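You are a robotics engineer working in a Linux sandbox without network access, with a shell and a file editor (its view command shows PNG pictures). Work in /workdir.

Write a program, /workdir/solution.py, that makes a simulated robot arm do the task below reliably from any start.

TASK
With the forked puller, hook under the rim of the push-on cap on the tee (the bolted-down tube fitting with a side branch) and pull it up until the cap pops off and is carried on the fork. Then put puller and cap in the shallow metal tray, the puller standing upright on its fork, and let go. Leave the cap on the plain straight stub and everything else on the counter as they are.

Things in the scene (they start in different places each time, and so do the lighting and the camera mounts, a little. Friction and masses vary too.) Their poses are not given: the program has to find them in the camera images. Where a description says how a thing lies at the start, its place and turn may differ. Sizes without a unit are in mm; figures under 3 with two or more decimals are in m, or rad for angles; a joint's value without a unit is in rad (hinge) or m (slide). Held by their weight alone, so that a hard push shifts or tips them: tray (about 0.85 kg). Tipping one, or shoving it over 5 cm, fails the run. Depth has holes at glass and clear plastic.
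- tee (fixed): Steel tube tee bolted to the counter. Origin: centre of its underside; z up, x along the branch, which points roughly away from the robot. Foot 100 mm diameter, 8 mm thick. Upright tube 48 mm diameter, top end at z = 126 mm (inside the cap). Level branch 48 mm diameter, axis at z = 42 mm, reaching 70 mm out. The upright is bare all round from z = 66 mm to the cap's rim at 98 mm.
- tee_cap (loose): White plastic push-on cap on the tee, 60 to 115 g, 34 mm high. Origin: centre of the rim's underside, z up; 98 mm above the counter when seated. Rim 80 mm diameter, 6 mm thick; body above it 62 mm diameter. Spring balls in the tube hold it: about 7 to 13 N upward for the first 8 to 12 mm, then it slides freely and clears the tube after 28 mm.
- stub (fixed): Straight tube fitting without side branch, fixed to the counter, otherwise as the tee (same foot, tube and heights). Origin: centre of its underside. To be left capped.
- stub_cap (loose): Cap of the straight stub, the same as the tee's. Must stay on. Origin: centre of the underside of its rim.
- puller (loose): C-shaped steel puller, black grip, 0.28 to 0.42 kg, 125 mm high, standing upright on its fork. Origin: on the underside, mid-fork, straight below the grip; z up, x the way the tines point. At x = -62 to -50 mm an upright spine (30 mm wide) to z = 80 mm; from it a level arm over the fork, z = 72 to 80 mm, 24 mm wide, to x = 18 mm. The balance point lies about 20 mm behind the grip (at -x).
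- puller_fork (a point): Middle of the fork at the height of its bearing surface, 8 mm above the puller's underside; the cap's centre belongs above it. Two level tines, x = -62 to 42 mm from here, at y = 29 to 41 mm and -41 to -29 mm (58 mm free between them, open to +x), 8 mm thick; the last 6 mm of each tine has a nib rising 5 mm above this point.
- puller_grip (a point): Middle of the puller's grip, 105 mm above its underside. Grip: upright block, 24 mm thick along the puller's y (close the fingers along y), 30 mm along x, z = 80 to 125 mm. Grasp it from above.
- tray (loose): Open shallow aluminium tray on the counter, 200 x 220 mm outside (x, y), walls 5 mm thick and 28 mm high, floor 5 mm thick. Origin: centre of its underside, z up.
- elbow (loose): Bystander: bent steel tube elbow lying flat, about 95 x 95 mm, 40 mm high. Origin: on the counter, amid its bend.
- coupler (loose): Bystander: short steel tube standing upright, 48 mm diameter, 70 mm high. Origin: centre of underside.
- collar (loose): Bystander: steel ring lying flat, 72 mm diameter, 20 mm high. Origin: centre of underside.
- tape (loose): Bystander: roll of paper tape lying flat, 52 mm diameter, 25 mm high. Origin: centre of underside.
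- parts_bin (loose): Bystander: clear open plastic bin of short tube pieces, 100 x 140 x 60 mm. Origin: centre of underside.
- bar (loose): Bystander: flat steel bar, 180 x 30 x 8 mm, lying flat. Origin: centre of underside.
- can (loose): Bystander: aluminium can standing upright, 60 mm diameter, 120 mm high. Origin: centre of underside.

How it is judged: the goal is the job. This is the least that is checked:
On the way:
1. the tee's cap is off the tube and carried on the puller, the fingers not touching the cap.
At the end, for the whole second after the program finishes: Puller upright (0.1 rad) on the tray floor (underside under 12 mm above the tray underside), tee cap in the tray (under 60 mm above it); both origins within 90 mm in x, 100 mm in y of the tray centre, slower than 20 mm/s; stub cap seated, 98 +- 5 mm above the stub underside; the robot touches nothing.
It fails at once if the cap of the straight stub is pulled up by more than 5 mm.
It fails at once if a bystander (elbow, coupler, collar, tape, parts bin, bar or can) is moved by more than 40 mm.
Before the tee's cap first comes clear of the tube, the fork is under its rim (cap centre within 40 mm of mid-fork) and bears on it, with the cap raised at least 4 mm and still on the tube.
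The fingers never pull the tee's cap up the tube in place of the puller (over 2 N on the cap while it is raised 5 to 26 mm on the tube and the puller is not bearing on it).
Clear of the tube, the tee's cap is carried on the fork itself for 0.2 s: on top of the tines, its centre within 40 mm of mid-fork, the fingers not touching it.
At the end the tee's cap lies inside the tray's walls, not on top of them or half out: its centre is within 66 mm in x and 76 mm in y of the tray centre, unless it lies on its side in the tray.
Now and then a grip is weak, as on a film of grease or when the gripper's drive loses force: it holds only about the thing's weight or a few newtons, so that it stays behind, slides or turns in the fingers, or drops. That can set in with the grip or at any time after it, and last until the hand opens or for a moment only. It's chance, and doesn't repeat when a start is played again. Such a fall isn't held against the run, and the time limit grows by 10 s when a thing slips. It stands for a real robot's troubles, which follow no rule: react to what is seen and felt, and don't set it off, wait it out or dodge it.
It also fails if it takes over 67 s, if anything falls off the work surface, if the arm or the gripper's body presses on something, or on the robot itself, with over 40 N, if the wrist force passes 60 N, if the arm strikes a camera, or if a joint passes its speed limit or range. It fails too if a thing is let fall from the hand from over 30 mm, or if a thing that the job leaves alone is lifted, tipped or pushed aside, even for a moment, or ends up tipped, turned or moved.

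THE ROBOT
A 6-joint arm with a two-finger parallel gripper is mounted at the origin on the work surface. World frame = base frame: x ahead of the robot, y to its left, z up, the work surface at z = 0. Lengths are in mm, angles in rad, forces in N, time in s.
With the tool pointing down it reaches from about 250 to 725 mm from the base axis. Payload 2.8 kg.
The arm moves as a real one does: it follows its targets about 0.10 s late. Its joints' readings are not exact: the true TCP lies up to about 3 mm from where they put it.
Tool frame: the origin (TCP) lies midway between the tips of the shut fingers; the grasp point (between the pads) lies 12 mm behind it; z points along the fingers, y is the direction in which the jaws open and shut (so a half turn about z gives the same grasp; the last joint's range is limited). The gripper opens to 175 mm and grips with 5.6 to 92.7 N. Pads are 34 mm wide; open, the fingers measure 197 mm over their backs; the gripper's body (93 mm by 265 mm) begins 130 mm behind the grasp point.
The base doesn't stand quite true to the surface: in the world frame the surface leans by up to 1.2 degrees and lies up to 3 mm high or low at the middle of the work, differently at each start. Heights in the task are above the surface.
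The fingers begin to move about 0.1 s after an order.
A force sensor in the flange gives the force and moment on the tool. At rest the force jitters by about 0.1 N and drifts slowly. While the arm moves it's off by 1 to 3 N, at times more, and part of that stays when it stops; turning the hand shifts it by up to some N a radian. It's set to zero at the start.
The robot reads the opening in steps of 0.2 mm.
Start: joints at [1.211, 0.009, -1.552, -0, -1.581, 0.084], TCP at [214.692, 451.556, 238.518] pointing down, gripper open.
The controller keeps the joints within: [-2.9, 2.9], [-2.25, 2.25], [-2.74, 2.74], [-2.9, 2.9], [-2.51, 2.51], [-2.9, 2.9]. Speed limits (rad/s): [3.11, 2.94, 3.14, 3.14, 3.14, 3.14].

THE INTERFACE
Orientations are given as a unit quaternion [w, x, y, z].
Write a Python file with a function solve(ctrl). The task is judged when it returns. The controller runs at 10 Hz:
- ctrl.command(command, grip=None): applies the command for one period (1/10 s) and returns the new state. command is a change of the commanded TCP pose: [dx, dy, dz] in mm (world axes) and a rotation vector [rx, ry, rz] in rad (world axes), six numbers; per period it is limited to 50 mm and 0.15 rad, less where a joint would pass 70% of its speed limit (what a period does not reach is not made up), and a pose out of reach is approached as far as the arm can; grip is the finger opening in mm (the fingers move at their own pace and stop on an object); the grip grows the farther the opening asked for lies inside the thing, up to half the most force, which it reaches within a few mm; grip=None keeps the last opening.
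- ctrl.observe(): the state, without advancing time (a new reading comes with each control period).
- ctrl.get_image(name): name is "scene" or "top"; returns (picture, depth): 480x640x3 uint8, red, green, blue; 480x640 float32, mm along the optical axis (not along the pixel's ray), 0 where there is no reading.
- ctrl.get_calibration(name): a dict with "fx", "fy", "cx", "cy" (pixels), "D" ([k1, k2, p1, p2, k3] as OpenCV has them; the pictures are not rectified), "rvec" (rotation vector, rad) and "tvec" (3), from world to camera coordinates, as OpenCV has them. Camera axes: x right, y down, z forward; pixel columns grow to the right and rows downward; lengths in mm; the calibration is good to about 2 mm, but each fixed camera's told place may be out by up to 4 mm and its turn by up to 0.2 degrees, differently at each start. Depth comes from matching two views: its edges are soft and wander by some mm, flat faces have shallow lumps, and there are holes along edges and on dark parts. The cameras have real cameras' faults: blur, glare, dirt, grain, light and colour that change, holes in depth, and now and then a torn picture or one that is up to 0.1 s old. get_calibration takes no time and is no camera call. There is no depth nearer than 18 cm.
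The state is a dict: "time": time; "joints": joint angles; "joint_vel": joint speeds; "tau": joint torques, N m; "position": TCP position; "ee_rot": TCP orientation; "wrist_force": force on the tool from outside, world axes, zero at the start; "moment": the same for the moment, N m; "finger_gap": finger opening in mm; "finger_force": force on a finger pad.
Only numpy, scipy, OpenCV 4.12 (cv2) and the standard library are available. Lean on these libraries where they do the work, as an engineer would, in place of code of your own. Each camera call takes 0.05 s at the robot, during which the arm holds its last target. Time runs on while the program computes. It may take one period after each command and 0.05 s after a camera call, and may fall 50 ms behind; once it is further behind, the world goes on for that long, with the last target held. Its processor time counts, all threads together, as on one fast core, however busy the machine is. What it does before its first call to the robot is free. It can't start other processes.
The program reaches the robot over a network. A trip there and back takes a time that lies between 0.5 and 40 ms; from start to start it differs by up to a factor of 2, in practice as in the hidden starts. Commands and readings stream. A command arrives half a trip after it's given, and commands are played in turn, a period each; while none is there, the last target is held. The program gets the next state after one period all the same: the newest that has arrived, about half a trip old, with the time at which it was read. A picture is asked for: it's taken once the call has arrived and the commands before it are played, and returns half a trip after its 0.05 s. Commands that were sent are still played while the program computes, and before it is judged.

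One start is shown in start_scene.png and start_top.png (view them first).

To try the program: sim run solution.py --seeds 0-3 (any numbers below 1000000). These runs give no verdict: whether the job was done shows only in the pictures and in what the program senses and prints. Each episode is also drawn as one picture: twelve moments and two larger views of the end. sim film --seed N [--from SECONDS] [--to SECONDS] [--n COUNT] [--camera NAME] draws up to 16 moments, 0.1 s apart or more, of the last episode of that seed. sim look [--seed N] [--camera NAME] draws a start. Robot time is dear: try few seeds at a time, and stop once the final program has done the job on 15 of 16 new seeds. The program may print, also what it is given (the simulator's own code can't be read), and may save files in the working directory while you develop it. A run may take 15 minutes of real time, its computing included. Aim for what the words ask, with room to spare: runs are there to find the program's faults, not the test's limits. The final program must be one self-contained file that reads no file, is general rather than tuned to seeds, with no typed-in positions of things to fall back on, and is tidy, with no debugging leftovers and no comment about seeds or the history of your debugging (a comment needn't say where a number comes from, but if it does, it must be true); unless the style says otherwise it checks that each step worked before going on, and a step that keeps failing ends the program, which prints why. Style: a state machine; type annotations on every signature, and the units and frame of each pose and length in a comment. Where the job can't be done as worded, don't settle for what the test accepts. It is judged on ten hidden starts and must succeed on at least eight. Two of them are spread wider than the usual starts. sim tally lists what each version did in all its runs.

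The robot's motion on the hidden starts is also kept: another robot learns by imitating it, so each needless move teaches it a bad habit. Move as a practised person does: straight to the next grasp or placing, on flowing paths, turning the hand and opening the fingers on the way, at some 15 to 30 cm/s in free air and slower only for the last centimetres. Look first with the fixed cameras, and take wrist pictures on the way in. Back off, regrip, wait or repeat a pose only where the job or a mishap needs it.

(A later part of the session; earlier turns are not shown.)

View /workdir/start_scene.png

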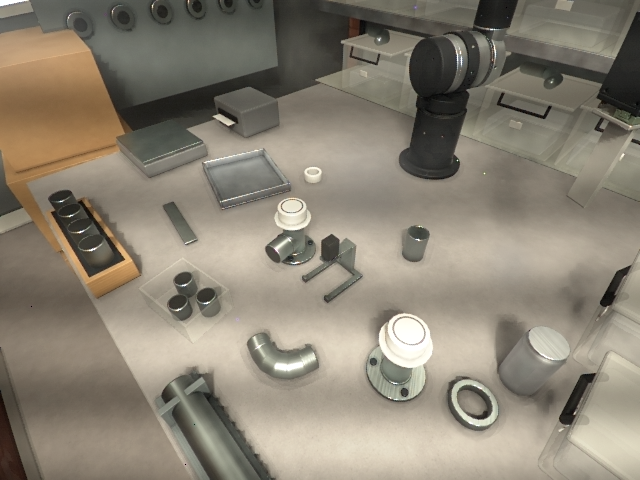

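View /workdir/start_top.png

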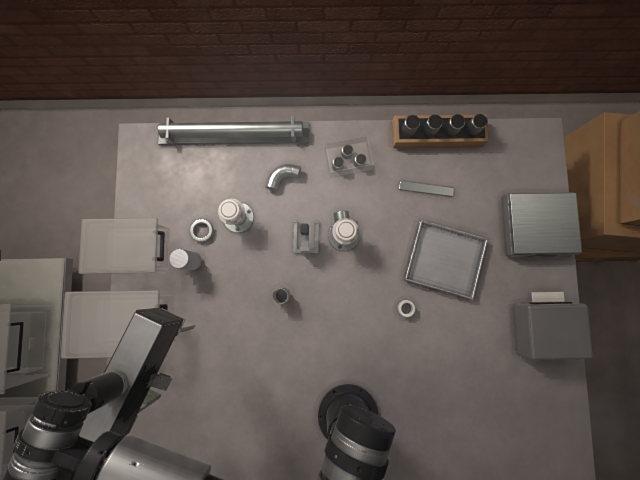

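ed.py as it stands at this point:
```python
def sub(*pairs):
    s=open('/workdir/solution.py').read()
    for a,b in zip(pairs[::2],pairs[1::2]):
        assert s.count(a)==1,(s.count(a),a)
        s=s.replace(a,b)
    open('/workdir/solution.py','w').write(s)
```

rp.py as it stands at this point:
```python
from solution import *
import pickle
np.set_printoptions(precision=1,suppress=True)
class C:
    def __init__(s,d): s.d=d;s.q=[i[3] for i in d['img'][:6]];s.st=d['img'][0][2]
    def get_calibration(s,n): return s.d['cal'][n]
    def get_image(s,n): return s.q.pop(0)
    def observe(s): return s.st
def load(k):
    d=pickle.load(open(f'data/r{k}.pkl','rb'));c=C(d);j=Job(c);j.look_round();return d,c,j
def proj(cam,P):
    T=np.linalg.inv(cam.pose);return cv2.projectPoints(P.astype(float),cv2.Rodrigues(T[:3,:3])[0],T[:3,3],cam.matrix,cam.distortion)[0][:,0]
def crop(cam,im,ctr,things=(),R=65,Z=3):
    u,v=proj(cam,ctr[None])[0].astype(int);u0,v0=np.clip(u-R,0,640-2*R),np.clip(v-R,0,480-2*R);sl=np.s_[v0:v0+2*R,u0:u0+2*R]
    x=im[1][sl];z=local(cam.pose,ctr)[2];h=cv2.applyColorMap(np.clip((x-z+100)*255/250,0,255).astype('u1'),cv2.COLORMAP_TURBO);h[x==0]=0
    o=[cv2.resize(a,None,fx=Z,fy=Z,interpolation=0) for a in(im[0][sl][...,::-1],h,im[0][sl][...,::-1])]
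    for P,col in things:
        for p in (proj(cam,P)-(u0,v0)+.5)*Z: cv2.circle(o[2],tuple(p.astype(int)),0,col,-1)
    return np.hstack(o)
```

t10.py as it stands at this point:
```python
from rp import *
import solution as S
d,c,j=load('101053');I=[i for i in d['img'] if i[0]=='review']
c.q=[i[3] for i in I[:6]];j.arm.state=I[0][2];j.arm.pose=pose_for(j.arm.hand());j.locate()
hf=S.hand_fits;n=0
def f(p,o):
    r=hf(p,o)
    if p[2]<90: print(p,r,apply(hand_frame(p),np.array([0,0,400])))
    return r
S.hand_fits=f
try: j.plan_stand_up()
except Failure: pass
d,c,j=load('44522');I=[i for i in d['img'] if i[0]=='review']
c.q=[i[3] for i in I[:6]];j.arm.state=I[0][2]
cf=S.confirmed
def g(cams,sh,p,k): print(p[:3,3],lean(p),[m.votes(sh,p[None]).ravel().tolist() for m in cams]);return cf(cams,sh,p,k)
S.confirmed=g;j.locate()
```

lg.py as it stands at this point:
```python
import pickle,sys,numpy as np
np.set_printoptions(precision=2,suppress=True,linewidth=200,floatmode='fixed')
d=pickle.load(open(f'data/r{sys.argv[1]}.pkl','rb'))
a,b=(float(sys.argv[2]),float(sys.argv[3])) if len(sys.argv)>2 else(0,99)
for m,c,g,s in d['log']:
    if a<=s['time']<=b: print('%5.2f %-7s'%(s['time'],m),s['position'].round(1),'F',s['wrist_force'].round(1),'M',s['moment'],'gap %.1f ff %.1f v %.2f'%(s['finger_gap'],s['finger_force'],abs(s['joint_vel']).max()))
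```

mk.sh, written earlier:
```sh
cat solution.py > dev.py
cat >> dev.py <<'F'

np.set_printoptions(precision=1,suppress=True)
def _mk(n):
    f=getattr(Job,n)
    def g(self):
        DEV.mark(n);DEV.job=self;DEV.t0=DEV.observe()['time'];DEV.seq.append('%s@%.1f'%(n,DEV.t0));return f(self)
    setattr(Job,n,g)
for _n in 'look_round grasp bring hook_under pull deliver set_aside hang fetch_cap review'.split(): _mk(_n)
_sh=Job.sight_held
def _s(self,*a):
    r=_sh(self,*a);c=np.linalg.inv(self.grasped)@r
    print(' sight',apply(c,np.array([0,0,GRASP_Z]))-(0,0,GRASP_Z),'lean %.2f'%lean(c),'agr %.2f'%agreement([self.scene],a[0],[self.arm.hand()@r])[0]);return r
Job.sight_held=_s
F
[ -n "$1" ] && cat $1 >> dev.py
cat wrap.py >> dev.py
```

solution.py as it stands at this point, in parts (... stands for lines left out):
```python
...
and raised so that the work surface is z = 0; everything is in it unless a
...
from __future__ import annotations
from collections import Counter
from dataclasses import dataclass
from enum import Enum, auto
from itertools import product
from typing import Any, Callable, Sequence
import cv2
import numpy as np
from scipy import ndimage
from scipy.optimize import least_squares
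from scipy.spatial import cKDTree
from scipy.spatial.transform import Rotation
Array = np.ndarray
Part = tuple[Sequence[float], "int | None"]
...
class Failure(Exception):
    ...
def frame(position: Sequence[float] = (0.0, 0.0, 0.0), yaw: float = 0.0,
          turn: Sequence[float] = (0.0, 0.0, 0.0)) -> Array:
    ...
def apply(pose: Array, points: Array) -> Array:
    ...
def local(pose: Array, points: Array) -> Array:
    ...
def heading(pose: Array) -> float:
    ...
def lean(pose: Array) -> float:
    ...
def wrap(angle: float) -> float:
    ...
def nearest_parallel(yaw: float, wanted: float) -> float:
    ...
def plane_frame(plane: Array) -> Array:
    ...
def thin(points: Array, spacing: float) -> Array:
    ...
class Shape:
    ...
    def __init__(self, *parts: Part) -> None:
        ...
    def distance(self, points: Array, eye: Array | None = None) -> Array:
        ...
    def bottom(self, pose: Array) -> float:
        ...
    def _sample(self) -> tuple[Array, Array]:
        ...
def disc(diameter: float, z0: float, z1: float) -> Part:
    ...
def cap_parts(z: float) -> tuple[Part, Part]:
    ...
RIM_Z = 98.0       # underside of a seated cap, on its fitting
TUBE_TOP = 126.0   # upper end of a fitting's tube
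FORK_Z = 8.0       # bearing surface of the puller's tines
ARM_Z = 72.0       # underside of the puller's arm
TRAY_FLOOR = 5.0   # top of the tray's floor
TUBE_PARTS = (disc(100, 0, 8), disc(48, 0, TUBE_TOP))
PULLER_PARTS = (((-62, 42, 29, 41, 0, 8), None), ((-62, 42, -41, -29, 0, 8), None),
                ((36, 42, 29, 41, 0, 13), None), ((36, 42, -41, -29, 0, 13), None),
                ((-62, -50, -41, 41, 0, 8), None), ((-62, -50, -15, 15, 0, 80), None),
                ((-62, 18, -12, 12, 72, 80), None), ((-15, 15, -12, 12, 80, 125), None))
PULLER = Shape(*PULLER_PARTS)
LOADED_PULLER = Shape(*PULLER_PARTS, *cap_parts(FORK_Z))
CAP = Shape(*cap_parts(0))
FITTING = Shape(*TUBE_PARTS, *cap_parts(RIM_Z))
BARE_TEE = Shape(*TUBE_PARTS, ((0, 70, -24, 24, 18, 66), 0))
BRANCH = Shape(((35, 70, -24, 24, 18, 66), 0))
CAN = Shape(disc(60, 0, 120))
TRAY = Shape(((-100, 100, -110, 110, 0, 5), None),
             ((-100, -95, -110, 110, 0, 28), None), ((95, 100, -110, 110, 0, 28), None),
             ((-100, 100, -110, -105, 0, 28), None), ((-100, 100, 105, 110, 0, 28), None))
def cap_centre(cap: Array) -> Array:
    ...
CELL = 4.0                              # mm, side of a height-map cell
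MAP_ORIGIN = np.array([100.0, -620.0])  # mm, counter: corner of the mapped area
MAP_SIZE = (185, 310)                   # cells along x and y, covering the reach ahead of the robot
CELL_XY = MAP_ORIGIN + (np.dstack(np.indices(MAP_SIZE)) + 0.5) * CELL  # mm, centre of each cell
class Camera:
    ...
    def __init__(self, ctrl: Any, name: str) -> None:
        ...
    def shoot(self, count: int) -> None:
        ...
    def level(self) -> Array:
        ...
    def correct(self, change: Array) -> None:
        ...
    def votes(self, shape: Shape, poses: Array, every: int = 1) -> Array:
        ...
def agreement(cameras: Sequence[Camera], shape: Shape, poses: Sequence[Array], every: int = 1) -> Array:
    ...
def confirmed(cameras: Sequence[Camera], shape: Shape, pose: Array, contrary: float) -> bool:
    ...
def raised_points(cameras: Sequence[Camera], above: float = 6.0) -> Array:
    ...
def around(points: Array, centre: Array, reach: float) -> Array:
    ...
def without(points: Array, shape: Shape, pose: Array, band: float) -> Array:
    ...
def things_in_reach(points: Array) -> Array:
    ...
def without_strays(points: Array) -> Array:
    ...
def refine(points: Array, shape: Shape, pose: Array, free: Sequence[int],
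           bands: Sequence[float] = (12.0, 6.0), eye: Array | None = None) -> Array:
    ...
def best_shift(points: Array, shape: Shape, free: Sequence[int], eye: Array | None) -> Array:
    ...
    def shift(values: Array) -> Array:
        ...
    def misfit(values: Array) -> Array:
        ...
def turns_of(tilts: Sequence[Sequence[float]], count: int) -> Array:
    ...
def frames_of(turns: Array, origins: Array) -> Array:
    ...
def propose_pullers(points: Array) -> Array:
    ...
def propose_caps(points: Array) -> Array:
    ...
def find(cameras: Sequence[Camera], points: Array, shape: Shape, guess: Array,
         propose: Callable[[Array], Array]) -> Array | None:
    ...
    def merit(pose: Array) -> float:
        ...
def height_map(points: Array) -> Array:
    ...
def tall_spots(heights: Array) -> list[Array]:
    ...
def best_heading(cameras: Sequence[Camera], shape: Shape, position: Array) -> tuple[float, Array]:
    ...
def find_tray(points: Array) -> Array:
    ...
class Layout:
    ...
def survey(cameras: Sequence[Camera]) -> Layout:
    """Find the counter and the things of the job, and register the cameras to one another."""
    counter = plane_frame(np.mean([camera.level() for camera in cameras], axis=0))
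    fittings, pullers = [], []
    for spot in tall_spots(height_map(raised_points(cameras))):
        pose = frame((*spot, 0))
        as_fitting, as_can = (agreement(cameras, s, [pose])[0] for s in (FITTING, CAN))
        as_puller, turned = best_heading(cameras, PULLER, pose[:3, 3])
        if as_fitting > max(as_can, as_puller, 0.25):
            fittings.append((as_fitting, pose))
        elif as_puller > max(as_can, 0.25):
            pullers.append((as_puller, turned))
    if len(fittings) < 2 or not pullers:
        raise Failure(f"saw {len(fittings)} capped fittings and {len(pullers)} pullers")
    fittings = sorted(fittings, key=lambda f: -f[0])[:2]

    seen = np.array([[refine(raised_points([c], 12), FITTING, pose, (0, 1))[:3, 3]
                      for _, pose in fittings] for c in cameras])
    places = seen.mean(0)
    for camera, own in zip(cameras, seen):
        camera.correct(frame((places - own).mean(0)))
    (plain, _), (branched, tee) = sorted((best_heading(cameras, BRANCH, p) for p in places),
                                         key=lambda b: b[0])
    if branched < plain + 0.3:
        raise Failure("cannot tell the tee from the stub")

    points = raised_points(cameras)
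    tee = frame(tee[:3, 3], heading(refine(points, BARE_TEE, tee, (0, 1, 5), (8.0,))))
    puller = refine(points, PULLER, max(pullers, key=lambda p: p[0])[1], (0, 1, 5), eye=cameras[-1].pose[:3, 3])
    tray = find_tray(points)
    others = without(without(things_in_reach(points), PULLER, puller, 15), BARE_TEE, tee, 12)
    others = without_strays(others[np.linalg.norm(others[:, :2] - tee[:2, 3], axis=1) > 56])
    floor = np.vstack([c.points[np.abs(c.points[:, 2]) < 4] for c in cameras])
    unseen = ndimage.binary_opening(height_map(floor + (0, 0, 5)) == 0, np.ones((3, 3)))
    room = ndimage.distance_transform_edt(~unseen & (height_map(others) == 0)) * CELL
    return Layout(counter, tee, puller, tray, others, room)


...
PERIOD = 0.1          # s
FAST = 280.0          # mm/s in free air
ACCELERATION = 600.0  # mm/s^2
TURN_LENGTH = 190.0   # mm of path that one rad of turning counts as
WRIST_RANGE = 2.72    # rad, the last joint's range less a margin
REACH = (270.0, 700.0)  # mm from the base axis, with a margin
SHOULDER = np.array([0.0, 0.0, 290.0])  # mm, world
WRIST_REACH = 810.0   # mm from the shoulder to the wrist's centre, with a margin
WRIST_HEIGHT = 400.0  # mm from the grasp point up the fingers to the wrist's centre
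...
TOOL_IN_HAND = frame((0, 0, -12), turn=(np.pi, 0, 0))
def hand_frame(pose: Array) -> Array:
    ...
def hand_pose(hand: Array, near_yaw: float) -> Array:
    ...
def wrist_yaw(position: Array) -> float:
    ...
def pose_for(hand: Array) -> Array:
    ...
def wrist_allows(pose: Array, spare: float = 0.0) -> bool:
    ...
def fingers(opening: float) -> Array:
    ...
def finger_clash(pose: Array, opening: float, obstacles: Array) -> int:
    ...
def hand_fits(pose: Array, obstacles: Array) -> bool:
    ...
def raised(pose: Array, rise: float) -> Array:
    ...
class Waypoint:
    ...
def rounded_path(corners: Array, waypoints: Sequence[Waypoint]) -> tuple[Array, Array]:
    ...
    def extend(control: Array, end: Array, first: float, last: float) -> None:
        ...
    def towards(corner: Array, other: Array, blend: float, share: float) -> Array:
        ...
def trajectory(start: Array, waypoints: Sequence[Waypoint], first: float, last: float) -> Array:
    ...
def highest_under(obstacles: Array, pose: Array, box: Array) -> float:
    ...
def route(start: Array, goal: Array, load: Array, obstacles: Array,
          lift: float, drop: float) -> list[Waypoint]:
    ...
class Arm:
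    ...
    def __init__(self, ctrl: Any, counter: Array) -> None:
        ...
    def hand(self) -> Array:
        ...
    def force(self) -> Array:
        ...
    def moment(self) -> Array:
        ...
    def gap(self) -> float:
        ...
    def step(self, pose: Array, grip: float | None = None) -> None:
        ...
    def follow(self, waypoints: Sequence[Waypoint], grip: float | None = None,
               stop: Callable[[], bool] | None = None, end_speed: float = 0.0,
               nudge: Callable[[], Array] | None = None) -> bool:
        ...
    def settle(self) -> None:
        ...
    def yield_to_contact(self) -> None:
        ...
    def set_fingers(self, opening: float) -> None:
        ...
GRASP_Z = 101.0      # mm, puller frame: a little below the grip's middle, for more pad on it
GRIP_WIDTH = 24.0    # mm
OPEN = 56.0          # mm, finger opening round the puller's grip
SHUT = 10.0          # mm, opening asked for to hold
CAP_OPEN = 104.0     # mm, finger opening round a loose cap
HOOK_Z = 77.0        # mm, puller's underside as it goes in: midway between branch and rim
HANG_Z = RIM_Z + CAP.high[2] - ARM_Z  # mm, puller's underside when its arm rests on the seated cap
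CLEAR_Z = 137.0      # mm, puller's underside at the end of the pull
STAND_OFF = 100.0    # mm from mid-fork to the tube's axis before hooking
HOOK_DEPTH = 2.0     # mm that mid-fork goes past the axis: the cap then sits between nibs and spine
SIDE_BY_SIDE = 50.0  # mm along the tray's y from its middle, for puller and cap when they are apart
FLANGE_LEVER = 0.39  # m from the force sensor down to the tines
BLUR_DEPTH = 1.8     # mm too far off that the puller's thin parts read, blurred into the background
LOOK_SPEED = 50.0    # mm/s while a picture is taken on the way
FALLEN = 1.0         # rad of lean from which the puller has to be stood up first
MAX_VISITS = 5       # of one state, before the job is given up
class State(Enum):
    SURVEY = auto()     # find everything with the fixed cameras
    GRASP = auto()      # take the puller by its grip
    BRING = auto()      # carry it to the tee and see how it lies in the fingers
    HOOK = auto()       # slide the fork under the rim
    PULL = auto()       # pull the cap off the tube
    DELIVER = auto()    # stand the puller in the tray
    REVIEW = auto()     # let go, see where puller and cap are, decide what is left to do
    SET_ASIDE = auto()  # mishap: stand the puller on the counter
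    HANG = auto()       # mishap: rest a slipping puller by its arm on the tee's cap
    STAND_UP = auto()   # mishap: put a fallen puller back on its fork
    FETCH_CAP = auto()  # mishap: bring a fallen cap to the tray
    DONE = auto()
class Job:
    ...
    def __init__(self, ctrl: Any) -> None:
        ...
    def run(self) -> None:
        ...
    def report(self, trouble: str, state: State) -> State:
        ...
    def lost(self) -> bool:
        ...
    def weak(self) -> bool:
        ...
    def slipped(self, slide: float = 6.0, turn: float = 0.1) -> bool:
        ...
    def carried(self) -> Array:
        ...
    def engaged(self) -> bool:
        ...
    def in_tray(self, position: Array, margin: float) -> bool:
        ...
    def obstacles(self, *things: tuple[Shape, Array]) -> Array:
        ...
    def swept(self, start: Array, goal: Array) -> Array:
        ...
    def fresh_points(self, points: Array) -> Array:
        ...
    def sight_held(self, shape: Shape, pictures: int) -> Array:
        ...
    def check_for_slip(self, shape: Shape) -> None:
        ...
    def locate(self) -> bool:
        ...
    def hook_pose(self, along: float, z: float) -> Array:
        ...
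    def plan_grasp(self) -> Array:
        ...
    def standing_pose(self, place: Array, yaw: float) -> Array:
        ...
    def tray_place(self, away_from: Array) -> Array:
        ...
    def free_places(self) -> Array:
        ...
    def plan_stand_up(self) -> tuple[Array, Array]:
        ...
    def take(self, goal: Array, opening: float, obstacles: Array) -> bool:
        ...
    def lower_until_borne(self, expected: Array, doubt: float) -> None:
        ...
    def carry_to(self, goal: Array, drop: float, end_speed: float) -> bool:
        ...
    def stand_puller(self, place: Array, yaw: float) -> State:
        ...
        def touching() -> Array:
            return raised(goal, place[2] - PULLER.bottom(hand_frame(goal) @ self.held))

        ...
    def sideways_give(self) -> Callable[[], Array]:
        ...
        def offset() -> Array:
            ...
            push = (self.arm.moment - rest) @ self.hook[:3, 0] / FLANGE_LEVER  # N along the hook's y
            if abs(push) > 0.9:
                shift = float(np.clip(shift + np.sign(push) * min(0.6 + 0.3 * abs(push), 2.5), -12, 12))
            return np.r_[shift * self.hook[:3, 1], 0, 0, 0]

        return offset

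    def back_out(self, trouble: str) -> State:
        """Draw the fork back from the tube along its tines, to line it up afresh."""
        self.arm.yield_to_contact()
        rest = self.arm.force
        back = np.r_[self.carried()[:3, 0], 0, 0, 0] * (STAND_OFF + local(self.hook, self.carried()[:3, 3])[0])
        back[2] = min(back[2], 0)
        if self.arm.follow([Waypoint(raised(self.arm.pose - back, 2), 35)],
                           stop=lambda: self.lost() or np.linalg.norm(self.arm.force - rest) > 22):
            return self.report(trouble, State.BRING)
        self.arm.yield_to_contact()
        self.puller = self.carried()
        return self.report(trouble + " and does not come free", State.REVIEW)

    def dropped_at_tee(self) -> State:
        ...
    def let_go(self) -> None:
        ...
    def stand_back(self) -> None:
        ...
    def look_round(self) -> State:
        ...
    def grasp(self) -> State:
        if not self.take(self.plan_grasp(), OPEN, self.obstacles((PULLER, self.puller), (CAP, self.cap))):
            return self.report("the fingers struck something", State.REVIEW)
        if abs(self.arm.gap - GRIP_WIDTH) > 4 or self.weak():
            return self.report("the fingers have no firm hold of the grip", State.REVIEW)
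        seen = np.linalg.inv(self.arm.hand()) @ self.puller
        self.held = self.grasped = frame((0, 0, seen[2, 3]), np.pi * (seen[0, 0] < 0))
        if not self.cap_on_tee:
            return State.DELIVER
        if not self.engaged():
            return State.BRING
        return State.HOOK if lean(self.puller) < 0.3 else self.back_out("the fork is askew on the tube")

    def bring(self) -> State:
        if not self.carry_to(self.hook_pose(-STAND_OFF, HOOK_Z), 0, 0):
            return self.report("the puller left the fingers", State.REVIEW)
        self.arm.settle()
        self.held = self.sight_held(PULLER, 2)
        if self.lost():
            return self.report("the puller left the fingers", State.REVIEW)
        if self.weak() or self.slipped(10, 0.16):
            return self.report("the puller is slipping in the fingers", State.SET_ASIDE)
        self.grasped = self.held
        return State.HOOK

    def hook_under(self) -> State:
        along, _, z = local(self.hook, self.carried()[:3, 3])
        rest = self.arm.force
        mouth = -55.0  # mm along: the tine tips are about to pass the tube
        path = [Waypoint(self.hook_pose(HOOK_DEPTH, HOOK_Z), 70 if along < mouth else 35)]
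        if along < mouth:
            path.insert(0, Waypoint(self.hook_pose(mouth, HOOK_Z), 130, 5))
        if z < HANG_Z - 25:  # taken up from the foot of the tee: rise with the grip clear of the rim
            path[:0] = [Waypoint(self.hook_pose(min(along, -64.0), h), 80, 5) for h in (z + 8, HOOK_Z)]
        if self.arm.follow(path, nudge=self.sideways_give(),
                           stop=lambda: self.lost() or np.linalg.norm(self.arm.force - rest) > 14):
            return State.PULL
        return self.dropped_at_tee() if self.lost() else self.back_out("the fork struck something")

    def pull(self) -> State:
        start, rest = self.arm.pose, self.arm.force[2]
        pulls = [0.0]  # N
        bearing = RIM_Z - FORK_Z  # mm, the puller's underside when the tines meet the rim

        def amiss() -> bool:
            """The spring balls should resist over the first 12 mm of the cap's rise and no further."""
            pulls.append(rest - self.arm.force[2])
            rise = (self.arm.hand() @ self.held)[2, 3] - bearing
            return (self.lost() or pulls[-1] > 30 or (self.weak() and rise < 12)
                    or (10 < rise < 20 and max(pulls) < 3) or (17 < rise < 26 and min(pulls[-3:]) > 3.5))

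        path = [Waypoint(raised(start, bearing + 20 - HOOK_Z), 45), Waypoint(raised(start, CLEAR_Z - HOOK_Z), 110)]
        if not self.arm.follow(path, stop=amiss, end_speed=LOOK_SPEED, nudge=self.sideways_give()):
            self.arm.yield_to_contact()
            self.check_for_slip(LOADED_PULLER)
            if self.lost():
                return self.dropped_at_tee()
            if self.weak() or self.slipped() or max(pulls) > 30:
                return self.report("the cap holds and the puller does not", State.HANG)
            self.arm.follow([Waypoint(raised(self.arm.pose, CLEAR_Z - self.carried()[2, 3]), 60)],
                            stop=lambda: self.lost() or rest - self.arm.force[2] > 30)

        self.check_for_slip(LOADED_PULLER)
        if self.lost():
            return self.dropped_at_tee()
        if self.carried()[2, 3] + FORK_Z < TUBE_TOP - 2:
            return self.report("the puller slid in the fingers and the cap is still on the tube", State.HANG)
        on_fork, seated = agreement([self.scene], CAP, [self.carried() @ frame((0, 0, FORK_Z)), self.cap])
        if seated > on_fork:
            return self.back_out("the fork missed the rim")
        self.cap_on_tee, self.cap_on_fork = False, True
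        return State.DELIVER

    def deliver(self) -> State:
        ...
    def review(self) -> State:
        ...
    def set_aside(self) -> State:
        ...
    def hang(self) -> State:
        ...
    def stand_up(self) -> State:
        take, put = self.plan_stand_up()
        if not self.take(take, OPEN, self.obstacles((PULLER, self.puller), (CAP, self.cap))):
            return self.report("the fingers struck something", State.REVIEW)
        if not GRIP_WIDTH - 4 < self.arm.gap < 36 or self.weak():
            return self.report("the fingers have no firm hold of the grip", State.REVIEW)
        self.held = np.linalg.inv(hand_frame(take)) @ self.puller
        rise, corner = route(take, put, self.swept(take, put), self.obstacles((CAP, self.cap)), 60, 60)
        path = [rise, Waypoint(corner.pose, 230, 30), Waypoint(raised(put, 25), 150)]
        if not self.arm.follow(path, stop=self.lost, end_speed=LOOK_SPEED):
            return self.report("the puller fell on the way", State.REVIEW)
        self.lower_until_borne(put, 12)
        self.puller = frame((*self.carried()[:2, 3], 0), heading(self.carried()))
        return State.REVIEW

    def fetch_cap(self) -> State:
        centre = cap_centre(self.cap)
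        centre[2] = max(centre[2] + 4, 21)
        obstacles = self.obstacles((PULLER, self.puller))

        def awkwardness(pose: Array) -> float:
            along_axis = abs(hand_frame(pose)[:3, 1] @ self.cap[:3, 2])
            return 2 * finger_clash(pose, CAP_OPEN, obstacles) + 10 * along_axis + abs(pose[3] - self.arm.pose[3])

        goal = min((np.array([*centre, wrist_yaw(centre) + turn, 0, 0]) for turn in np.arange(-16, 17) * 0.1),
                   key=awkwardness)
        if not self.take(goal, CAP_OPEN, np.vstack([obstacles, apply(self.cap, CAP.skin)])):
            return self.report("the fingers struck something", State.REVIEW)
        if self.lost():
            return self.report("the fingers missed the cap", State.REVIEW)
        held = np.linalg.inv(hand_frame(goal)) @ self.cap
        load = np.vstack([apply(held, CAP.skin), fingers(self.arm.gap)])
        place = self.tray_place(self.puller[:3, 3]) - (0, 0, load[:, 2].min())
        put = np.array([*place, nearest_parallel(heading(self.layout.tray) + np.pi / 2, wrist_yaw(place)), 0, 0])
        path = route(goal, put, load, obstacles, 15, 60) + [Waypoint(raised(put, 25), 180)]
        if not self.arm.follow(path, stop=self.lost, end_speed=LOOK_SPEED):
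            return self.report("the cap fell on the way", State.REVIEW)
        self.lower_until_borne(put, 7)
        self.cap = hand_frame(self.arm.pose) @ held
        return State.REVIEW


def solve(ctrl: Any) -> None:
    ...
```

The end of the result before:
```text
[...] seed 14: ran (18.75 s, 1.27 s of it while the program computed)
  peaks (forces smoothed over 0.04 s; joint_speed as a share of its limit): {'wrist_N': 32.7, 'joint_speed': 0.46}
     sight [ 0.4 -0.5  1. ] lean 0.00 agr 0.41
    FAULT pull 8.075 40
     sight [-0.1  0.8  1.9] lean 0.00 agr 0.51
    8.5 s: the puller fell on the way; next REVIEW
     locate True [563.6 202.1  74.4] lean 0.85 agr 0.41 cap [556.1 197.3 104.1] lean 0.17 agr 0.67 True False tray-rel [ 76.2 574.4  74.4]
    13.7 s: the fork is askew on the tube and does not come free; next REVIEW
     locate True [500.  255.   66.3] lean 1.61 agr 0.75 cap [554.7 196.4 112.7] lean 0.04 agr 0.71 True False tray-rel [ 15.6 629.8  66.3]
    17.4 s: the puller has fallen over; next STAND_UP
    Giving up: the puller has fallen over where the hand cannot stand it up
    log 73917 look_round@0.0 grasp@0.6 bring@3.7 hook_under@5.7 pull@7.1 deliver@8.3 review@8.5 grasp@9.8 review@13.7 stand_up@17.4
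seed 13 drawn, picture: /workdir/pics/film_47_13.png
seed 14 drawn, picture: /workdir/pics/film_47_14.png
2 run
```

```bash
cd /workdir; python3 - <<'E'
from ed import sub
sub("        if not self.engaged():\n            return State.BRING\n        return State.HOOK if lean(self.puller) < 0.3 else self.back_out(\"the fork is askew on the tube\")\n","        return State.HOOK if self.engaged() else State.BRING\n",
'''        if self.arm.follow(path, nudge=self.sideways_give(),
''','''        elif lean(self.carried()) > 0.1:  # taken up hanging askew: turn it upright about the fork
            askew = hand_pose(self.carried(), heading(self.hook))
            upright = np.r_[askew[:2], HOOK_Z, heading(self.hook), 0, 0]
            path[:0] = [Waypoint(pose_for(hand_frame(p) @ np.linalg.inv(self.held)), 90, 20)
                        for p in np.linspace(askew, upright, 6)[1:]]
        if self.arm.follow(path, nudge=self.sideways_give(),
''',
"np.linalg.norm(self.arm.force - rest) > 14):","np.linalg.norm(self.arm.force - rest) > 16):",
'''        """Draw the fork back from the tube along its tines, to line it up afresh."""''','''        """Draw the fork back from the tube, to line it up afresh."""''',
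'''        back = np.r_[self.carried()[:3, 0], 0, 0, 0] * (STAND_OFF + local(self.hook, self.carried()[:3, 3])[0])
        back[2] = min(back[2], 0)
        if self.arm.follow([Waypoint(raised(self.arm.pose - back, 2), 35)],''','''        back = np.r_[self.hook[:3, 0], 0, 0, 0] * (STAND_OFF + local(self.hook, self.carried()[:3, 3])[0])
        if self.arm.follow([Waypoint(self.arm.pose - back, 40)],''')
E
cat > t10.py <<'E'
from rp import *
import solution as S
for k,n in(('47121',0),('73917',6)):
  d,c,j=load(k);I=[i for i in d['img'] if i[0]=='review']
  c.q=[i[3] for i in I[n:n+6]];j.arm.state=I[n][2];j.arm.pose=pose_for(j.arm.hand());j.locate();print(k,j.puller[:3])
  hf=S.hand_fits;fc=S.finger_clash
  def f(p,o,ob):
    r=fc(p,o,ob);print(p,'clash',r,fc(p,44,ob),'fits',hf(p,ob),wrist_allows(p,.5),apply(hand_frame(p),np.array([0,0,400])));return r
  S.finger_clash=f
  try: print(j.plan_stand_up())
  except Failure: pass
  S.finger_clash=fc
E
python3 t10.py
```

```text
47121 [[  1.    0.   -0.1 414.6]
 [  0.1  -0.2   1.   79.6]
 [  0.   -1.   -0.2  40.7]]
[401.5 183.7  25.8  -1.4   0.   -0.9] clash 47 49 fits True True [357.9 494.  274.5]
[401.5 183.7  25.8   1.7  -0.    0.9] clash 47 49 fits True True [357.9 494.  274.5]
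[401.5 183.7  25.2  -1.4   0.   -0.7] clash 38 39 fits True True [364.3 438.7 331.1]
[401.5 183.7  25.2   1.7  -0.    0.7] clash 38 39 fits True True [364.3 438.7 331.1]
[401.5 183.7  23.7  -1.4   0.   -0.5] clash 31 32 fits True True [372.1 373.2 374.7]
[401.5 183.7  23.7   1.7  -0.    0.5] clash 31 32 fits True True [372.1 373.2 374.7]
[401.5 183.7  21.6  -1.4   0.   -0.3] clash 29 32 fits True True [381.1 300.2 403.6]
[401.5 183.7  21.6   1.7  -0.    0.3] clash 29 32 fits True True [381.1 300.2 403.6]
[401.5 183.7  19.5  -1.4   0.   -0.2] clash 29 32 fits True True [388.4 242.3 414.9]
[401.5 183.7  19.5   1.7  -0.    0.2] clash 29 32 fits True True [388.4 242.3 414.9]
[401.5 183.7  17.1  -1.4   0.   -0. ] clash 29 32 fits True True [396. 183. 417.]
[401.5 183.7  17.1   1.7  -0.    0. ] clash 29 32 fits True True [396. 183. 417.]
73917 [[ -0.1  -0.5  -0.8 500. ]
 [  0.1   0.8  -0.5 255. ]
 [  1.   -0.1  -0.   66.3]]
[409.8 195.9  61.6   0.6  -0.2  -0.9] clash 54 46 fits False True [128.3  53.9 307.9]
[409.8 195.9  61.6  -2.5   0.2   0.9] clash 54 46 fits False False [128.3  53.9 307.9]
[409.8 195.9  61.6   0.6  -0.1  -0.7] clash 56 47 fits False True [170.8  90.6 364.6]
[409.8 195.9  61.6  -2.5   0.1   0.7] clash 56 47 fits False False [170.8  90.6 364.6]
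[409.8 195.9  61.6   0.6  -0.1  -0.5] clash 57 48 fits False True [222.8 131.6 409.4]
[409.8 195.9  61.6  -2.5   0.1   0.5] clash 57 48 fits False False [222.8 131.6 409.4]
[409.8 195.9  61.6   0.6  -0.1  -0.3] clash 57 47 fits True True [282.3 175.1 440.2]
[409.8 195.9  61.6  -2.5   0.1   0.3] clash 57 47 fits True False [282.3 175.1 440.2]
[409.8 195.9  61.6   0.6  -0.1  -0.1] clash 58 47 fits True True [330.4 208.3 453.5]
[409.8 195.9  61.6  -2.6   0.1   0.1] clash 58 47 fits True False [330.4 208.3 453.5]
[409.8 195.9  61.6   0.6  -0.1  -0. ] clash 58 49 fits True True [380.2 241.3 457.9]
[409.8 195.9  61.6  -2.6   0.1   0. ] clash 58 49 fits True False [380.2 241.3 457.9]
```

```bash
cd /workdir; sh mk.sh fault.py; sim run dev.py --seeds 13 | grep -v -e printed -e drawn
run(){ sed "s/PLAN\[int.*1000)\]/$2/" fault.py > f2.py; sh mk.sh f2.py; sim run dev.py --seeds $1 | grep -v -e printed -e drawn -e ' run$'; }
run 20 "('bring',0,23.955,99)"; run 21 "('bring',1.0,23.96,99)"; run 22 "('deliver',0.3,23.955,99)"; run 23 "('hook_under',0.5,23.955,99)"; run 24 "('pull',0.5,23.93,99)"
```

```text
seed 13: ran (41.85 s, 2.33 s of it while the program computed)
  peaks (forces smoothed over 0.04 s; joint_speed as a share of its limit): {'wrist_N': 24.31, 'joint_speed': 0.42}
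     sight [0.5 1.9 0.7] lean 0.00 agr 0.53
    FAULT hook_under 7.8833 40
    8.2 s: the puller slid out of the fingers; next REVIEW
     locate False [487.3 313.2  60. ] lean 0.00 agr -0.06 cap [487.3 313.2  98. ] lean 0.00 agr 0.77 True False tray-rel [258.8 640.5  60. ]
     locate True [496.5 310.4  70.1] lean 0.87 agr 0.41 cap [484.5 313.8  99.9] lean 0.04 agr 0.72 True False tray-rel [269.8 633.1  70.1]
    18.6 s: the fork struck something and does not come free; next REVIEW
     locate True [483.6 314.3  62.4] lean 1.04 agr 0.40 cap [493.2 311.7 104.3] lean 0.10 agr 0.64 True False tray-rel [261.1 640.9  62.4]
    22.1 s: the puller has fallen over; next STAND_UP
     locate True [355.7 359.1   0.4] lean 0.00 agr 0.64 cap [346.6 364.6   7.9] lean 0.04 agr 0.80 False True tray-rel [158.9 724.1   0.4]
     sight [-4.5 -2.  -0.5] lean 0.00 agr 0.46
     locate True [ 455.8 -386.8    4.2] lean 0.00 agr 0.61 cap [ 445.1 -381.8   12.3] lean 0.06 agr 0.69 False True tray-rel [  4.7 -12.6   4.2]
    log 78152 look_round@0.1 grasp@0.8 bring@4.0 hook_under@6.9 review@8.2 grasp@13.8 hook_under@17.5 review@18.6 stand_up@22.1 review@29.4 grasp@32.9 deliver@34.4 review@39.0
1 run
seed 20: ran (20.14 s, 1.01 s of it while the program computed)
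  peaks (forces smoothed over 0.04 s; joint_speed as a share of its limit): {'wrist_N': 13.44, 'joint_speed': 0.48}
    FAULT bring 4.0917 23.955
    4.9 s: the puller left the fingers; next REVIEW
     locate True [353.4  20.9  -0.1] lean 0.00 agr 0.69 cap [501.7 240.6  98.9] lean 0.02 agr 0.67 True False tray-rel [-59.1 349.9  -0.1]
     sight [ 2.2 -2.2 -0.5] lean 0.00 agr 0.48
     sight [ 0.  -0.6  1.5] lean 0.00 agr 0.54
     sight [-3.5  1.6  3.1] lean 0.00 agr 0.35
     locate True [ 431.3 -316.3    3.5] lean 0.00 agr 0.23 cap [ 433.  -320.8   14.1] lean 0.02 agr 0.69 False True tray-rel [1.7 9.7 3.5]
    log 39873 look_round@0.1 grasp@0.7 bring@4.1 review@4.9 grasp@6.6 bring@8.3 hook_under@10.7 pull@12.1 deliver@13.4 review@17.3
seed 21: ran (32.67 s, 1.0 s of it while the program computed)
  peaks (forces smoothed over 0.04 s; joint_speed as a share of its limit): {'wrist_N': 12.92, 'joint_speed': 0.44}
    FAULT bring 5.1417 23.96
    5.6 s: the puller left the fingers; next REVIEW
     locate True [497.4  54.7  61.5] lean 1.56 agr 0.61 cap [601.7 119.4  99.1] lean 0.05 agr 0.74 True False tray-rel [-62.8 421.9  61.5]
    6.9 s: the puller has fallen over; next STAND_UP
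     locate True [485.8  54.3  -0.6] lean 0.00 agr 0.65 cap [600.9 119.4  99.2] lean 0.04 agr 0.71 True False tray-rel [-75.9 421.1  -0.6]
     sight [3.9 3.1 1.4] lean 0.00 agr 0.63
     sight [-1.1  0.3  1. ] lean 0.00 agr 0.60
     sight [ 6.1 -0.4 -0.5] lean 0.08 agr 0.47
     locate True [ 551.9 -373.9    4.3] lean 0.00 agr 0.52 cap [ 551.2 -372.8   12.2] lean 0.04 agr 0.70 False True tray-rel [ 8.5 -4.2  4.3]
    log 33322 look_round@0.0 grasp@0.5 bring@4.1 review@5.6 stand_up@6.9 review@15.4 grasp@19.9 bring@21.4 hook_under@23.9 pull@25.2 deliver@26.4 review@29.8
seed 22: ran (20.36 s, 1.32 s of it while the program computed)
  peaks (forces smoothed over 0.04 s; joint_speed as a share of its limit): {'wrist_N': 14.83, 'joint_speed': 0.49}
     sight [ 0.5 -1.   0.6] lean 0.00 agr 0.39
     sight [-1.2  0.2  1.8] lean 0.00 agr 0.48
    FAULT deliver 9.7333 23.955
    10.2 s: the puller fell on the way; next REVIEW
     locate True [584.3 180.8   1.8] lean 0.00 agr 0.44 cap [586.5 184.2  42.3] lean 1.71 agr 0.56 False True tray-rel [ 123.6 -408.7    1.8]
     sight [ 6.9 -1.2  0.7] lean 0.00 agr 0.23
     locate True [ 588.3 -245.9    5.8] lean 0.00 agr 0.62 cap [ 628.9 -237.3   48.6] lean 1.91 agr 0.77 False False tray-rel [-6.6 -1.7  5.8]
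    log 62429 look_round@0.1 grasp@0.8 bring@3.9 hook_under@6.8 pull@8.2 deliver@9.4 review@10.2 grasp@11.5 deliver@13.2 review@17.4
seed 23: ran (40.42 s, 2.47 s of it while the program computed)
  peaks (forces smoothed over 0.04 s; joint_speed as a share of its limit): {'wrist_N': 34.15, 'joint_speed': 0.59}
     sight [ 6.1 -0.6 -0.7] lean 0.00 agr 0.47
    FAULT hook_under 7.8833 23.955
     sight [ -6.4   2.3 -19.9] lean 0.00 agr 0.34
    9.0 s: the cap holds and the puller does not; next HANG
     locate True [700.  -64.   67.3] lean 0.85 agr 0.67 cap [691.6 -57.2  99. ] lean 0.05 agr 0.77 True False tray-rel [283.2 254.6  67.3]
    15.9 s: the fork struck something and does not come free; next REVIEW
     locate True [688.1 -60.5  60.3] lean 1.04 agr 0.70 cap [693.5 -58.5 102.8] lean 0.16 agr 0.79 True False tray-rel [271.6 258.9  60.3]
    19.6 s: the puller has fallen over; next STAND_UP
     locate True [567.3 -17.   -0.6] lean 0.00 agr 0.46 cap [568.6 -27.9   8.6] lean 0.03 agr 0.68 False True tray-rel [153.8 304.9  -0.6]
     sight [1.1 0.2 0.8] lean 0.00 agr 0.39
     locate True [ 423.5 -318.3    4.5] lean 0.00 agr 0.51 cap [ 422.9 -327.8   13.5] lean 0.03 agr 0.67 False True tray-rel [-0.6  8.8  4.5]
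    log 73325 look_round@0.1 grasp@1.1 bring@4.4 hook_under@7.4 pull@8.7 hang@9.0 review@9.9 grasp@11.8 hook_under@15.1 review@15.9 stand_up@19.6 review@29.5 grasp@32.9 deliver@34.4 review@37.6
seed 24: ran (20.18 s, 0.88 s of it while the program computed)
  peaks (forces smoothed over 0.04 s; joint_speed as a share of its limit): {'wrist_N': 27.34, 'joint_speed': 0.37}
     sight [1.1 0.  0.5] lean 0.00 agr 0.33
    FAULT pull 7.2417 23.93
     sight [-6.5  1.4 -2. ] lean 0.09 agr 0.39
     sight [ 2.8 -0.9 -4.2] lean 0.33 agr 0.32
     locate True [ 484.1 -224.4   19.7] lean 0.27 agr 0.32 cap [ 470.7 -228.8   24.4] lean 0.25 agr 0.67 False True tray-rel [56.1 14.2 19.7]
     sight [ 1.9 -1.4 -4. ] lean 0.10 agr 0.38
     locate True [ 438.2 -244.7    5.6] lean 0.00 agr 0.45 cap [ 428.1 -247.4   13.3] lean 0.03 agr 0.78 False True tray-rel [7.9 0.8 5.6]
    log 52702 look_round@0.1 grasp@0.7 bring@3.6 hook_under@5.3 pull@6.7 deliver@8.0 review@11.5 grasp@13.0 deliver@15.3 review@17.2
```

```bash
cd /workdir; cat > g.py <<'E'
from solution import *
np.set_printoptions(precision=1,suppress=True,linewidth=200)
P=PULLER.skin[PULLER.skin[:,1]>=0]
for p in np.arange(0,1.11,.1):
    R=frame(turn=(0,-p,0));Q=apply(R,P);res=[]
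    for a in np.arange(-40,20,2.):
        for z in np.arange(50,92,2.):
            res.append((FITTING.distance(Q+(a,0,z)).min(),a,z))
    r=np.array(res);o=[]
    for a in(-30,-20,-10,-4,2,8):
        q=r[r[:,1]==a];ok=q[q[:,0]>0.5,2];o.append('a%d: %s'%(a,(ok.min(),ok.max()) if len(ok) else '-'))
    print('%.1f'%p,*[x.replace('np.float64','') for x in o],sep=' | ')
E
python3 g.py; python3 lg.py 73325 14.5 16.2
```

```text
0.0 | a-30: ((62.0), (84.0)) | a-20: ((62.0), (84.0)) | a-10: ((62.0), (84.0)) | a-4: ((62.0), (88.0)) | a2: ((62.0), (88.0)) | a8: ((62.0), (88.0))
0.1 | a-30: ((60.0), (80.0)) | a-20: ((62.0), (80.0)) | a-10: ((62.0), (80.0)) | a-4: ((64.0), (86.0)) | a2: ((64.0), (86.0)) | a8: ((64.0), (88.0))
0.2 | a-30: ((60.0), (76.0)) | a-20: ((62.0), (76.0)) | a-10: ((64.0), (76.0)) | a-4: ((64.0), (82.0)) | a2: ((66.0), (84.0)) | a8: ((68.0), (84.0))
0.3 | a-30: ((50.0), (72.0)) | a-20: ((62.0), (72.0)) | a-10: ((64.0), (72.0)) | a-4: ((66.0), (76.0)) | a2: ((68.0), (82.0)) | a8: ((70.0), (82.0))
0.4 | a-30: ((50.0), (68.0)) | a-20: ((50.0), (68.0)) | a-10: ((62.0), (68.0)) | a-4: ((66.0), (70.0)) | a2: ((70.0), (78.0)) | a8: ((70.0), (80.0))
0.5 | a-30: ((50.0), (66.0)) | a-20: ((50.0), (66.0)) | a-10: ((62.0), (66.0)) | a-4: ((66.0), (66.0)) | a2: ((68.0), (74.0)) | a8: ((72.0), (78.0))
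0.6 | a-30: ((50.0), (62.0)) | a-20: ((50.0), (62.0)) | a-10: ((50.0), (62.0)) | a-4: - | a2: - | a8: ((72.0), (76.0))
0.7 | a-30: ((50.0), (60.0)) | a-20: ((50.0), (60.0)) | a-10: ((50.0), (60.0)) | a-4: ((50.0), (60.0)) | a2: - | a8: -
0.8 | a-30: ((50.0), (58.0)) | a-20: ((50.0), (58.0)) | a-10: ((50.0), (58.0)) | a-4: ((54.0), (58.0)) | a2: ((54.0), (58.0)) | a8: ((54.0), (60.0))
0.9 | a-30: ((50.0), (56.0)) | a-20: ((50.0), (56.0)) | a-10: - | a-4: - | a2: - | a8: -
1.0 | a-30: ((50.0), (54.0)) | a-20: - | a-10: - | a-4: - | a2: - | a8: -
1.1 | a-30: ((50.0), (54.0)) | a-20: - | a-10: - | a-4: - | a2: - | a8: -
14.55 grasp   [632.80 -28.30 136.20] F [-6.20  4.10 -3.10] M [ 0.77  1.31 -0.25] gap 55.9 ff 0.0 v 0.11
14.65 grasp   [635.60 -29.60 133.70] F [-6.50  4.10 -2.60] M [ 0.79  1.29 -0.29] gap 55.9 ff 0.0 v 0.11
14.75 grasp   [638.00 -31.00 131.10] F [-6.60  3.60 -3.90] M [ 0.82  1.27 -0.27] gap 55.9 ff 0.0 v 0.09
14.85 grasp   [639.30 -32.00 129.30] F [-5.80  4.00 -3.10] M [ 0.79  1.31 -0.26] gap 55.9 ff 0.0 v 0.03
14.95 grasp   [639.50 -32.10 129.10] F [-5.80  3.90 -3.20] M [ 0.79  1.28 -0.28] gap 40.3 ff 0.0 v 0.00
15.05 grasp   [639.60 -31.90 129.10] F [-5.20  3.70 -3.20] M [ 0.91  1.18 -0.07] gap 23.8 ff 46.2 v 0.01
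15.15 hook_under [639.80 -31.70 129.40] F [-6.70  3.00 -5.10] M [ 0.75  1.88 -0.70] gap 23.8 ff 46.2 v 0.14
15.25 hook_under [640.10 -31.70 129.70] F [-5.30  1.80 -5.80] M [ 0.36  1.39 -0.76] gap 23.8 ff 46.2 v 0.45
15.35 hook_under [641.20 -32.00 131.50] F [-7.10  4.00 -7.50] M [ 1.15  2.24 -0.42] gap 23.8 ff 46.2 v 0.60
15.45 hook_under [642.40 -33.00 133.50] F [-8.60  5.20 -7.30] M [ 1.39  2.43 -0.25] gap 23.8 ff 46.2 v 0.61
15.55 hook_under [643.50 -33.90 135.10] F [-12.00   8.10  -7.20] M [ 1.74  3.01 -0.23] gap 23.8 ff 46.2 v 0.60
15.65 hook_under [644.00 -34.20 135.80] F [-25.20  15.30  -3.80] M [ 2.84  4.77 -0.03] gap 23.8 ff 46.3 v 0.58
15.75 hook_under [644.50 -34.20 136.40] F [-36.70  19.90   0.60] M [ 3.50  6.66 -0.27] gap 23.8 ff 46.3 v 0.06
15.85 hook_under [643.90 -34.30 135.70] F [-12.80   8.80  -4.50] M [1.72 2.38 0.08] gap 23.8 ff 46.2 v 0.17
15.95 hook_under [643.20 -34.00 135.90] F [-7.90  5.10 -5.10] M [ 1.15  1.89 -0.22] gap 23.8 ff 46.2 v 0.01
16.05 review  [644.00 -33.30 136.40] F [-11.80   4.70  -6.30] M [ 1.12  2.88 -0.74] gap 23.8 ff 46.2 v 0.06
16.15 review  [645.40 -32.80 138.10] F [-6.30  3.80 -2.80] M [ 0.69  1.14 -0.27] gap 39.5 ff 0.0 v 0.01
```

```bash
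cd /workdir; python3 - <<'E'
from ed import sub
s=open('/workdir/solution.py').read()
a=s.index("    def hook_under(");b=s.index("    def pull(")
sub(s[a:b],'''    def hook_under(self) -> State:
        if not self.line_up():
            return self.dropped_at_tee() if self.lost() else self.jammed("the puller is wedged on the tee")
        mouth = -55.0  # mm along the hook's x: the tine tips are about to pass the tube
        path = [Waypoint(self.hook_pose(HOOK_DEPTH, HOOK_Z), 35)]
        if local(self.hook, self.carried()[:3, 3])[0] < mouth:
            path = [Waypoint(self.hook_pose(mouth, HOOK_Z), 130, 5), Waypoint(path[0].pose, 70)]
        if self.arm.follow(path, stop=self.guard(14), nudge=self.sideways_give()):
            return State.PULL
        return self.dropped_at_tee() if self.lost() else self.back_out("the fork struck something")

''',
'''    def back_out(''','''    def guard(self, limit: float) -> Callable[[], bool]:
        """A test for the puller being lost or the force changing by more than limit (N) from now."""
        rest = self.arm.force
        return lambda: self.lost() or np.linalg.norm(self.arm.force - rest) > limit

    def line_up(self) -> bool:
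        """Bring a puller that was taken up at the tee upright and to hooking height; False if it sticks."""
        now = hand_pose(np.linalg.inv(self.hook) @ self.carried(), 0.0)  # the puller in the hook's frame
        pitch = lean(self.carried())
        if now[2] < HANG_Z - 25:  # it stood at the foot: rise with the grip clear of the rim
            steps = [np.array([min(now[0], -64), 0, z, 0, 0, 0]) for z in (now[2] + 8, HOOK_Z)]
        elif pitch > 0.65:        # it hung tipped back, nibs on the rim: go down and back, then turn
            low = np.r_[-18, 0, 56, now[3:]]
            steps = [np.r_[now[0] - 4, 0, low[2:]], *np.linspace(low, (-18, 0, HOOK_Z - 2, 0, 0, 0), 6)]
        elif pitch > 0.1:         # it hung by its arm: turn it about the fork
            steps = list(np.linspace(now, (now[0], 0, HOOK_Z, 0, 0, 0), 4)[1:])
        else:
            return True
        poses = [pose_for(self.hook @ hand_frame(step) @ np.linalg.inv(self.held)) for step in steps]
        path = [Waypoint(pose, 25 if i < 2 and pitch > 0.65 else 90, 4) for i, pose in enumerate(poses)]
        if not self.arm.follow(path, stop=self.guard(24)):
            return False
        self.arm.settle()
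        return True

    def jammed(self, trouble: str) -> State:
        """The held puller will not move: ease off, to let go of it and look."""
        self.arm.yield_to_contact()
        self.puller = self.carried()
        return self.report(trouble, State.REVIEW)

    def back_out(''',
'''        rest = self.arm.force
        back = np.r_''','''        back = np.r_''',
'''        if self.arm.follow([Waypoint(self.arm.pose - back, 40)],
                           stop=lambda: self.lost() or np.linalg.norm(self.arm.force - rest) > 22):
            return self.report(trouble, State.BRING)
        self.arm.yield_to_contact()
        self.puller = self.carried()
        return self.report(trouble + " and does not come free", State.REVIEW)
''','''        if self.arm.follow([Waypoint(self.arm.pose - back, 50)], stop=self.guard(22)):
            return self.report(trouble, State.BRING)
        return self.jammed(trouble + " and does not come free")
''',
'''                            stop=lambda: self.lost() or rest - self.arm.force[2] > 30)''','''                            stop=self.guard(25))''',
'''        if not self.arm.follow(path, stop=self.lost, end_speed=LOOK_SPEED):
            return self.report("the puller fell on the way", State.REVIEW)
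        self.lower_until_borne(put, 12)''','''        if not self.arm.follow(path, stop=self.guard(35), end_speed=LOOK_SPEED):
            return self.jammed("the puller fell or stuck on the way")
        self.lower_until_borne(put, 12)''',
'''            return raised(goal, place[2] - PULLER.bottom(hand_frame(goal) @ self.held))
''','''            """The hand pose at which the puller, as it now lies in the fingers, touches down on its place."""
            meant, actual = hand_frame(goal) @ self.grasped, hand_frame(goal) @ self.held
            return goal + np.r_[(meant - actual)[:2, 3], place[2] - PULLER.bottom(actual), 0, 0, 0]
''',
"self.sight_held(PULLER, 2)","self.sight_held(PULLER, 3)",
"if seated > on_fork:","if seated > max(on_fork, 0.2):",
"if len(fittings) < 2 or not pullers:","if not fittings or not pullers:",
'''    (plain, _), (branched, tee) = sorted((best_heading(cameras, BRANCH, p) for p in places),
                                         key=lambda b: b[0])
    if branched < plain + 0.3:
''','''    *plain, (branched, tee) = sorted((best_heading(cameras, BRANCH, p) for p in places), key=lambda b: b[0])
    if branched < max([0.0] + [score for score, _ in plain]) + 0.25:
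''')
E
sh mk.sh fault.py; sim run dev.py --seeds 13 | grep -v -e printed -e drawn
run(){ sed "s/PLAN\[int.*1000)\]/$2/" fault.py > f2.py; sh mk.sh f2.py; sim run dev.py --seeds $1 | grep -v -e printed -e drawn -e ' run$'; }
run 23 "('hook_under',0.5,23.955,99)"; run 24 "('pull',0.5,23.93,99)"; run 25 "('hook_under',0.1,23.96,99)"
```

```text
seed 13: ran (32.1 s, 1.64 s of it while the program computed)
  peaks (forces smoothed over 0.04 s; joint_speed as a share of its limit): {'wrist_N': 9.95, 'joint_speed': 0.7}
     sight [-0.5  2.1  0.8] lean 0.00 agr 0.52
    FAULT hook_under 7.8833 40
    8.2 s: the puller slid out of the fingers; next REVIEW
     locate True [480.4 311.6  64.3] lean 1.14 agr 0.47 cap [487.8 312.2 107.7] lean 0.19 agr 0.79 True False tray-rel [255.8 639.5  64.3]
    10.0 s: the puller has fallen over; next STAND_UP
     locate True [360.  354.2   0.6] lean 0.00 agr 0.61 cap [347.7 356.9   8.3] lean 0.01 agr 0.75 False True tray-rel [158.1 718.7   0.6]
     sight [ 0.5 -2.   2.1] lean 0.00 agr 0.42
     locate True [ 454.1 -386.9    4.1] lean 0.00 agr 0.64 cap [ 447.1 -382.7   12.7] lean 0.10 agr 0.63 False True tray-rel [  3.1 -12.4   4.1]
    log 78152 look_round@0.1 grasp@0.8 bring@4.0 hook_under@7.0 review@8.2 stand_up@10.0 review@19.6 grasp@22.9 deliver@24.4 review@29.2
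1 run
seed 23: ran (29.2 s, 1.16 s of it while the program computed)
  peaks (forces smoothed over 0.04 s; joint_speed as a share of its limit): {'wrist_N': 14.48, 'joint_speed': 0.49}
     sight [ 5.2 -0.3 -0.5] lean 0.00 agr 0.50
    FAULT hook_under 7.5083 23.955
     sight [-2.   3.  11.5] lean 0.00 agr 0.16
    8.7 s: the cap holds and the puller does not; next HANG
     locate True [700.  -63.8  66.7] lean 0.84 agr 0.68 cap [691.8 -57.3  98.9] lean 0.04 agr 0.78 True False tray-rel [283.4 254.6  66.7]
     sight [-2.1  0.5  1.4] lean 0.00 agr 0.46
     sight [-1.1  1.2  1.1] lean 0.00 agr 0.45
     locate True [ 431.1 -337.7    3.9] lean 0.00 agr 0.66 cap [ 428.2 -330.    12.9] lean 0.03 agr 0.65 False True tray-rel [  6.3 -12.    3.9]
    log 73325 look_round@0.1 grasp@0.8 bring@4.0 hook_under@7.0 pull@8.3 hang@8.7 review@10.8 grasp@12.7 hook_under@15.9 pull@22.1 deliver@23.2 review@26.4
seed 24: ran (14.87 s, 0.68 s of it while the program computed)
  peaks (forces smoothed over 0.04 s; joint_speed as a share of its limit): {'wrist_N': 10.59, 'joint_speed': 0.37}
     sight [ 0.5 -0.4  1.2] lean 0.00 agr 0.38
    FAULT pull 7.325 23.93
     sight [ 0.5 -0.3 -1.1] lean 0.00 agr 0.37
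     sight [ 0.5  0.2 -7.5] lean 0.37 agr 0.35
     locate True [ 457.5 -225.8    4.6] lean 0.00 agr 0.37 cap [ 452.6 -237.    13.3] lean 0.04 agr 0.65 False True tray-rel [29.7 16.4  4.6]
    log 52702 look_round@0.1 grasp@0.7 bring@3.6 hook_under@5.4 pull@6.8 deliver@8.1 review@12.0
seed 25: ran (32.15 s, 2.0 s of it while the program computed)
  peaks (forces smoothed over 0.04 s; joint_speed as a share of its limit): {'wrist_N': 16.58, 'joint_speed': 0.62}
     sight [ 0.3 -0.  -0.6] lean 0.00 agr 0.41
    FAULT hook_under 7.7917 23.96
    8.7 s: the puller slid out of the fingers; next REVIEW
     locate True [ 533.  -123.3   59.4] lean 1.02 agr 0.68 cap [ 545.5 -131.8  103.7] lean 0.08 agr 0.72 True False tray-rel [-30.4 208.2  59.4]
    10.6 s: the puller has fallen over; next STAND_UP
     locate True [ 408.2 -121.     0.4] lean 0.00 agr 0.72 cap [ 626.8 -384.2    3.8] lean 0.07 agr 0.81 False False tray-rel [-153.8  225.9    0.4]
     sight [-1.5 -2.4 -0.4] lean 0.00 agr 0.52
     locate True [ 588.4 -276.4    4.2] lean 0.00 agr 0.64 cap [ 628.6 -384.9    4.4] lean 0.05 agr 0.82 False False tray-rel [ 6.3 49.2  4.2]
    log 70138 look_round@0.1 grasp@0.9 bring@4.3 hook_under@7.6 review@8.7 stand_up@10.6 review@20.3 grasp@23.8 deliver@25.3 review@29.2
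```

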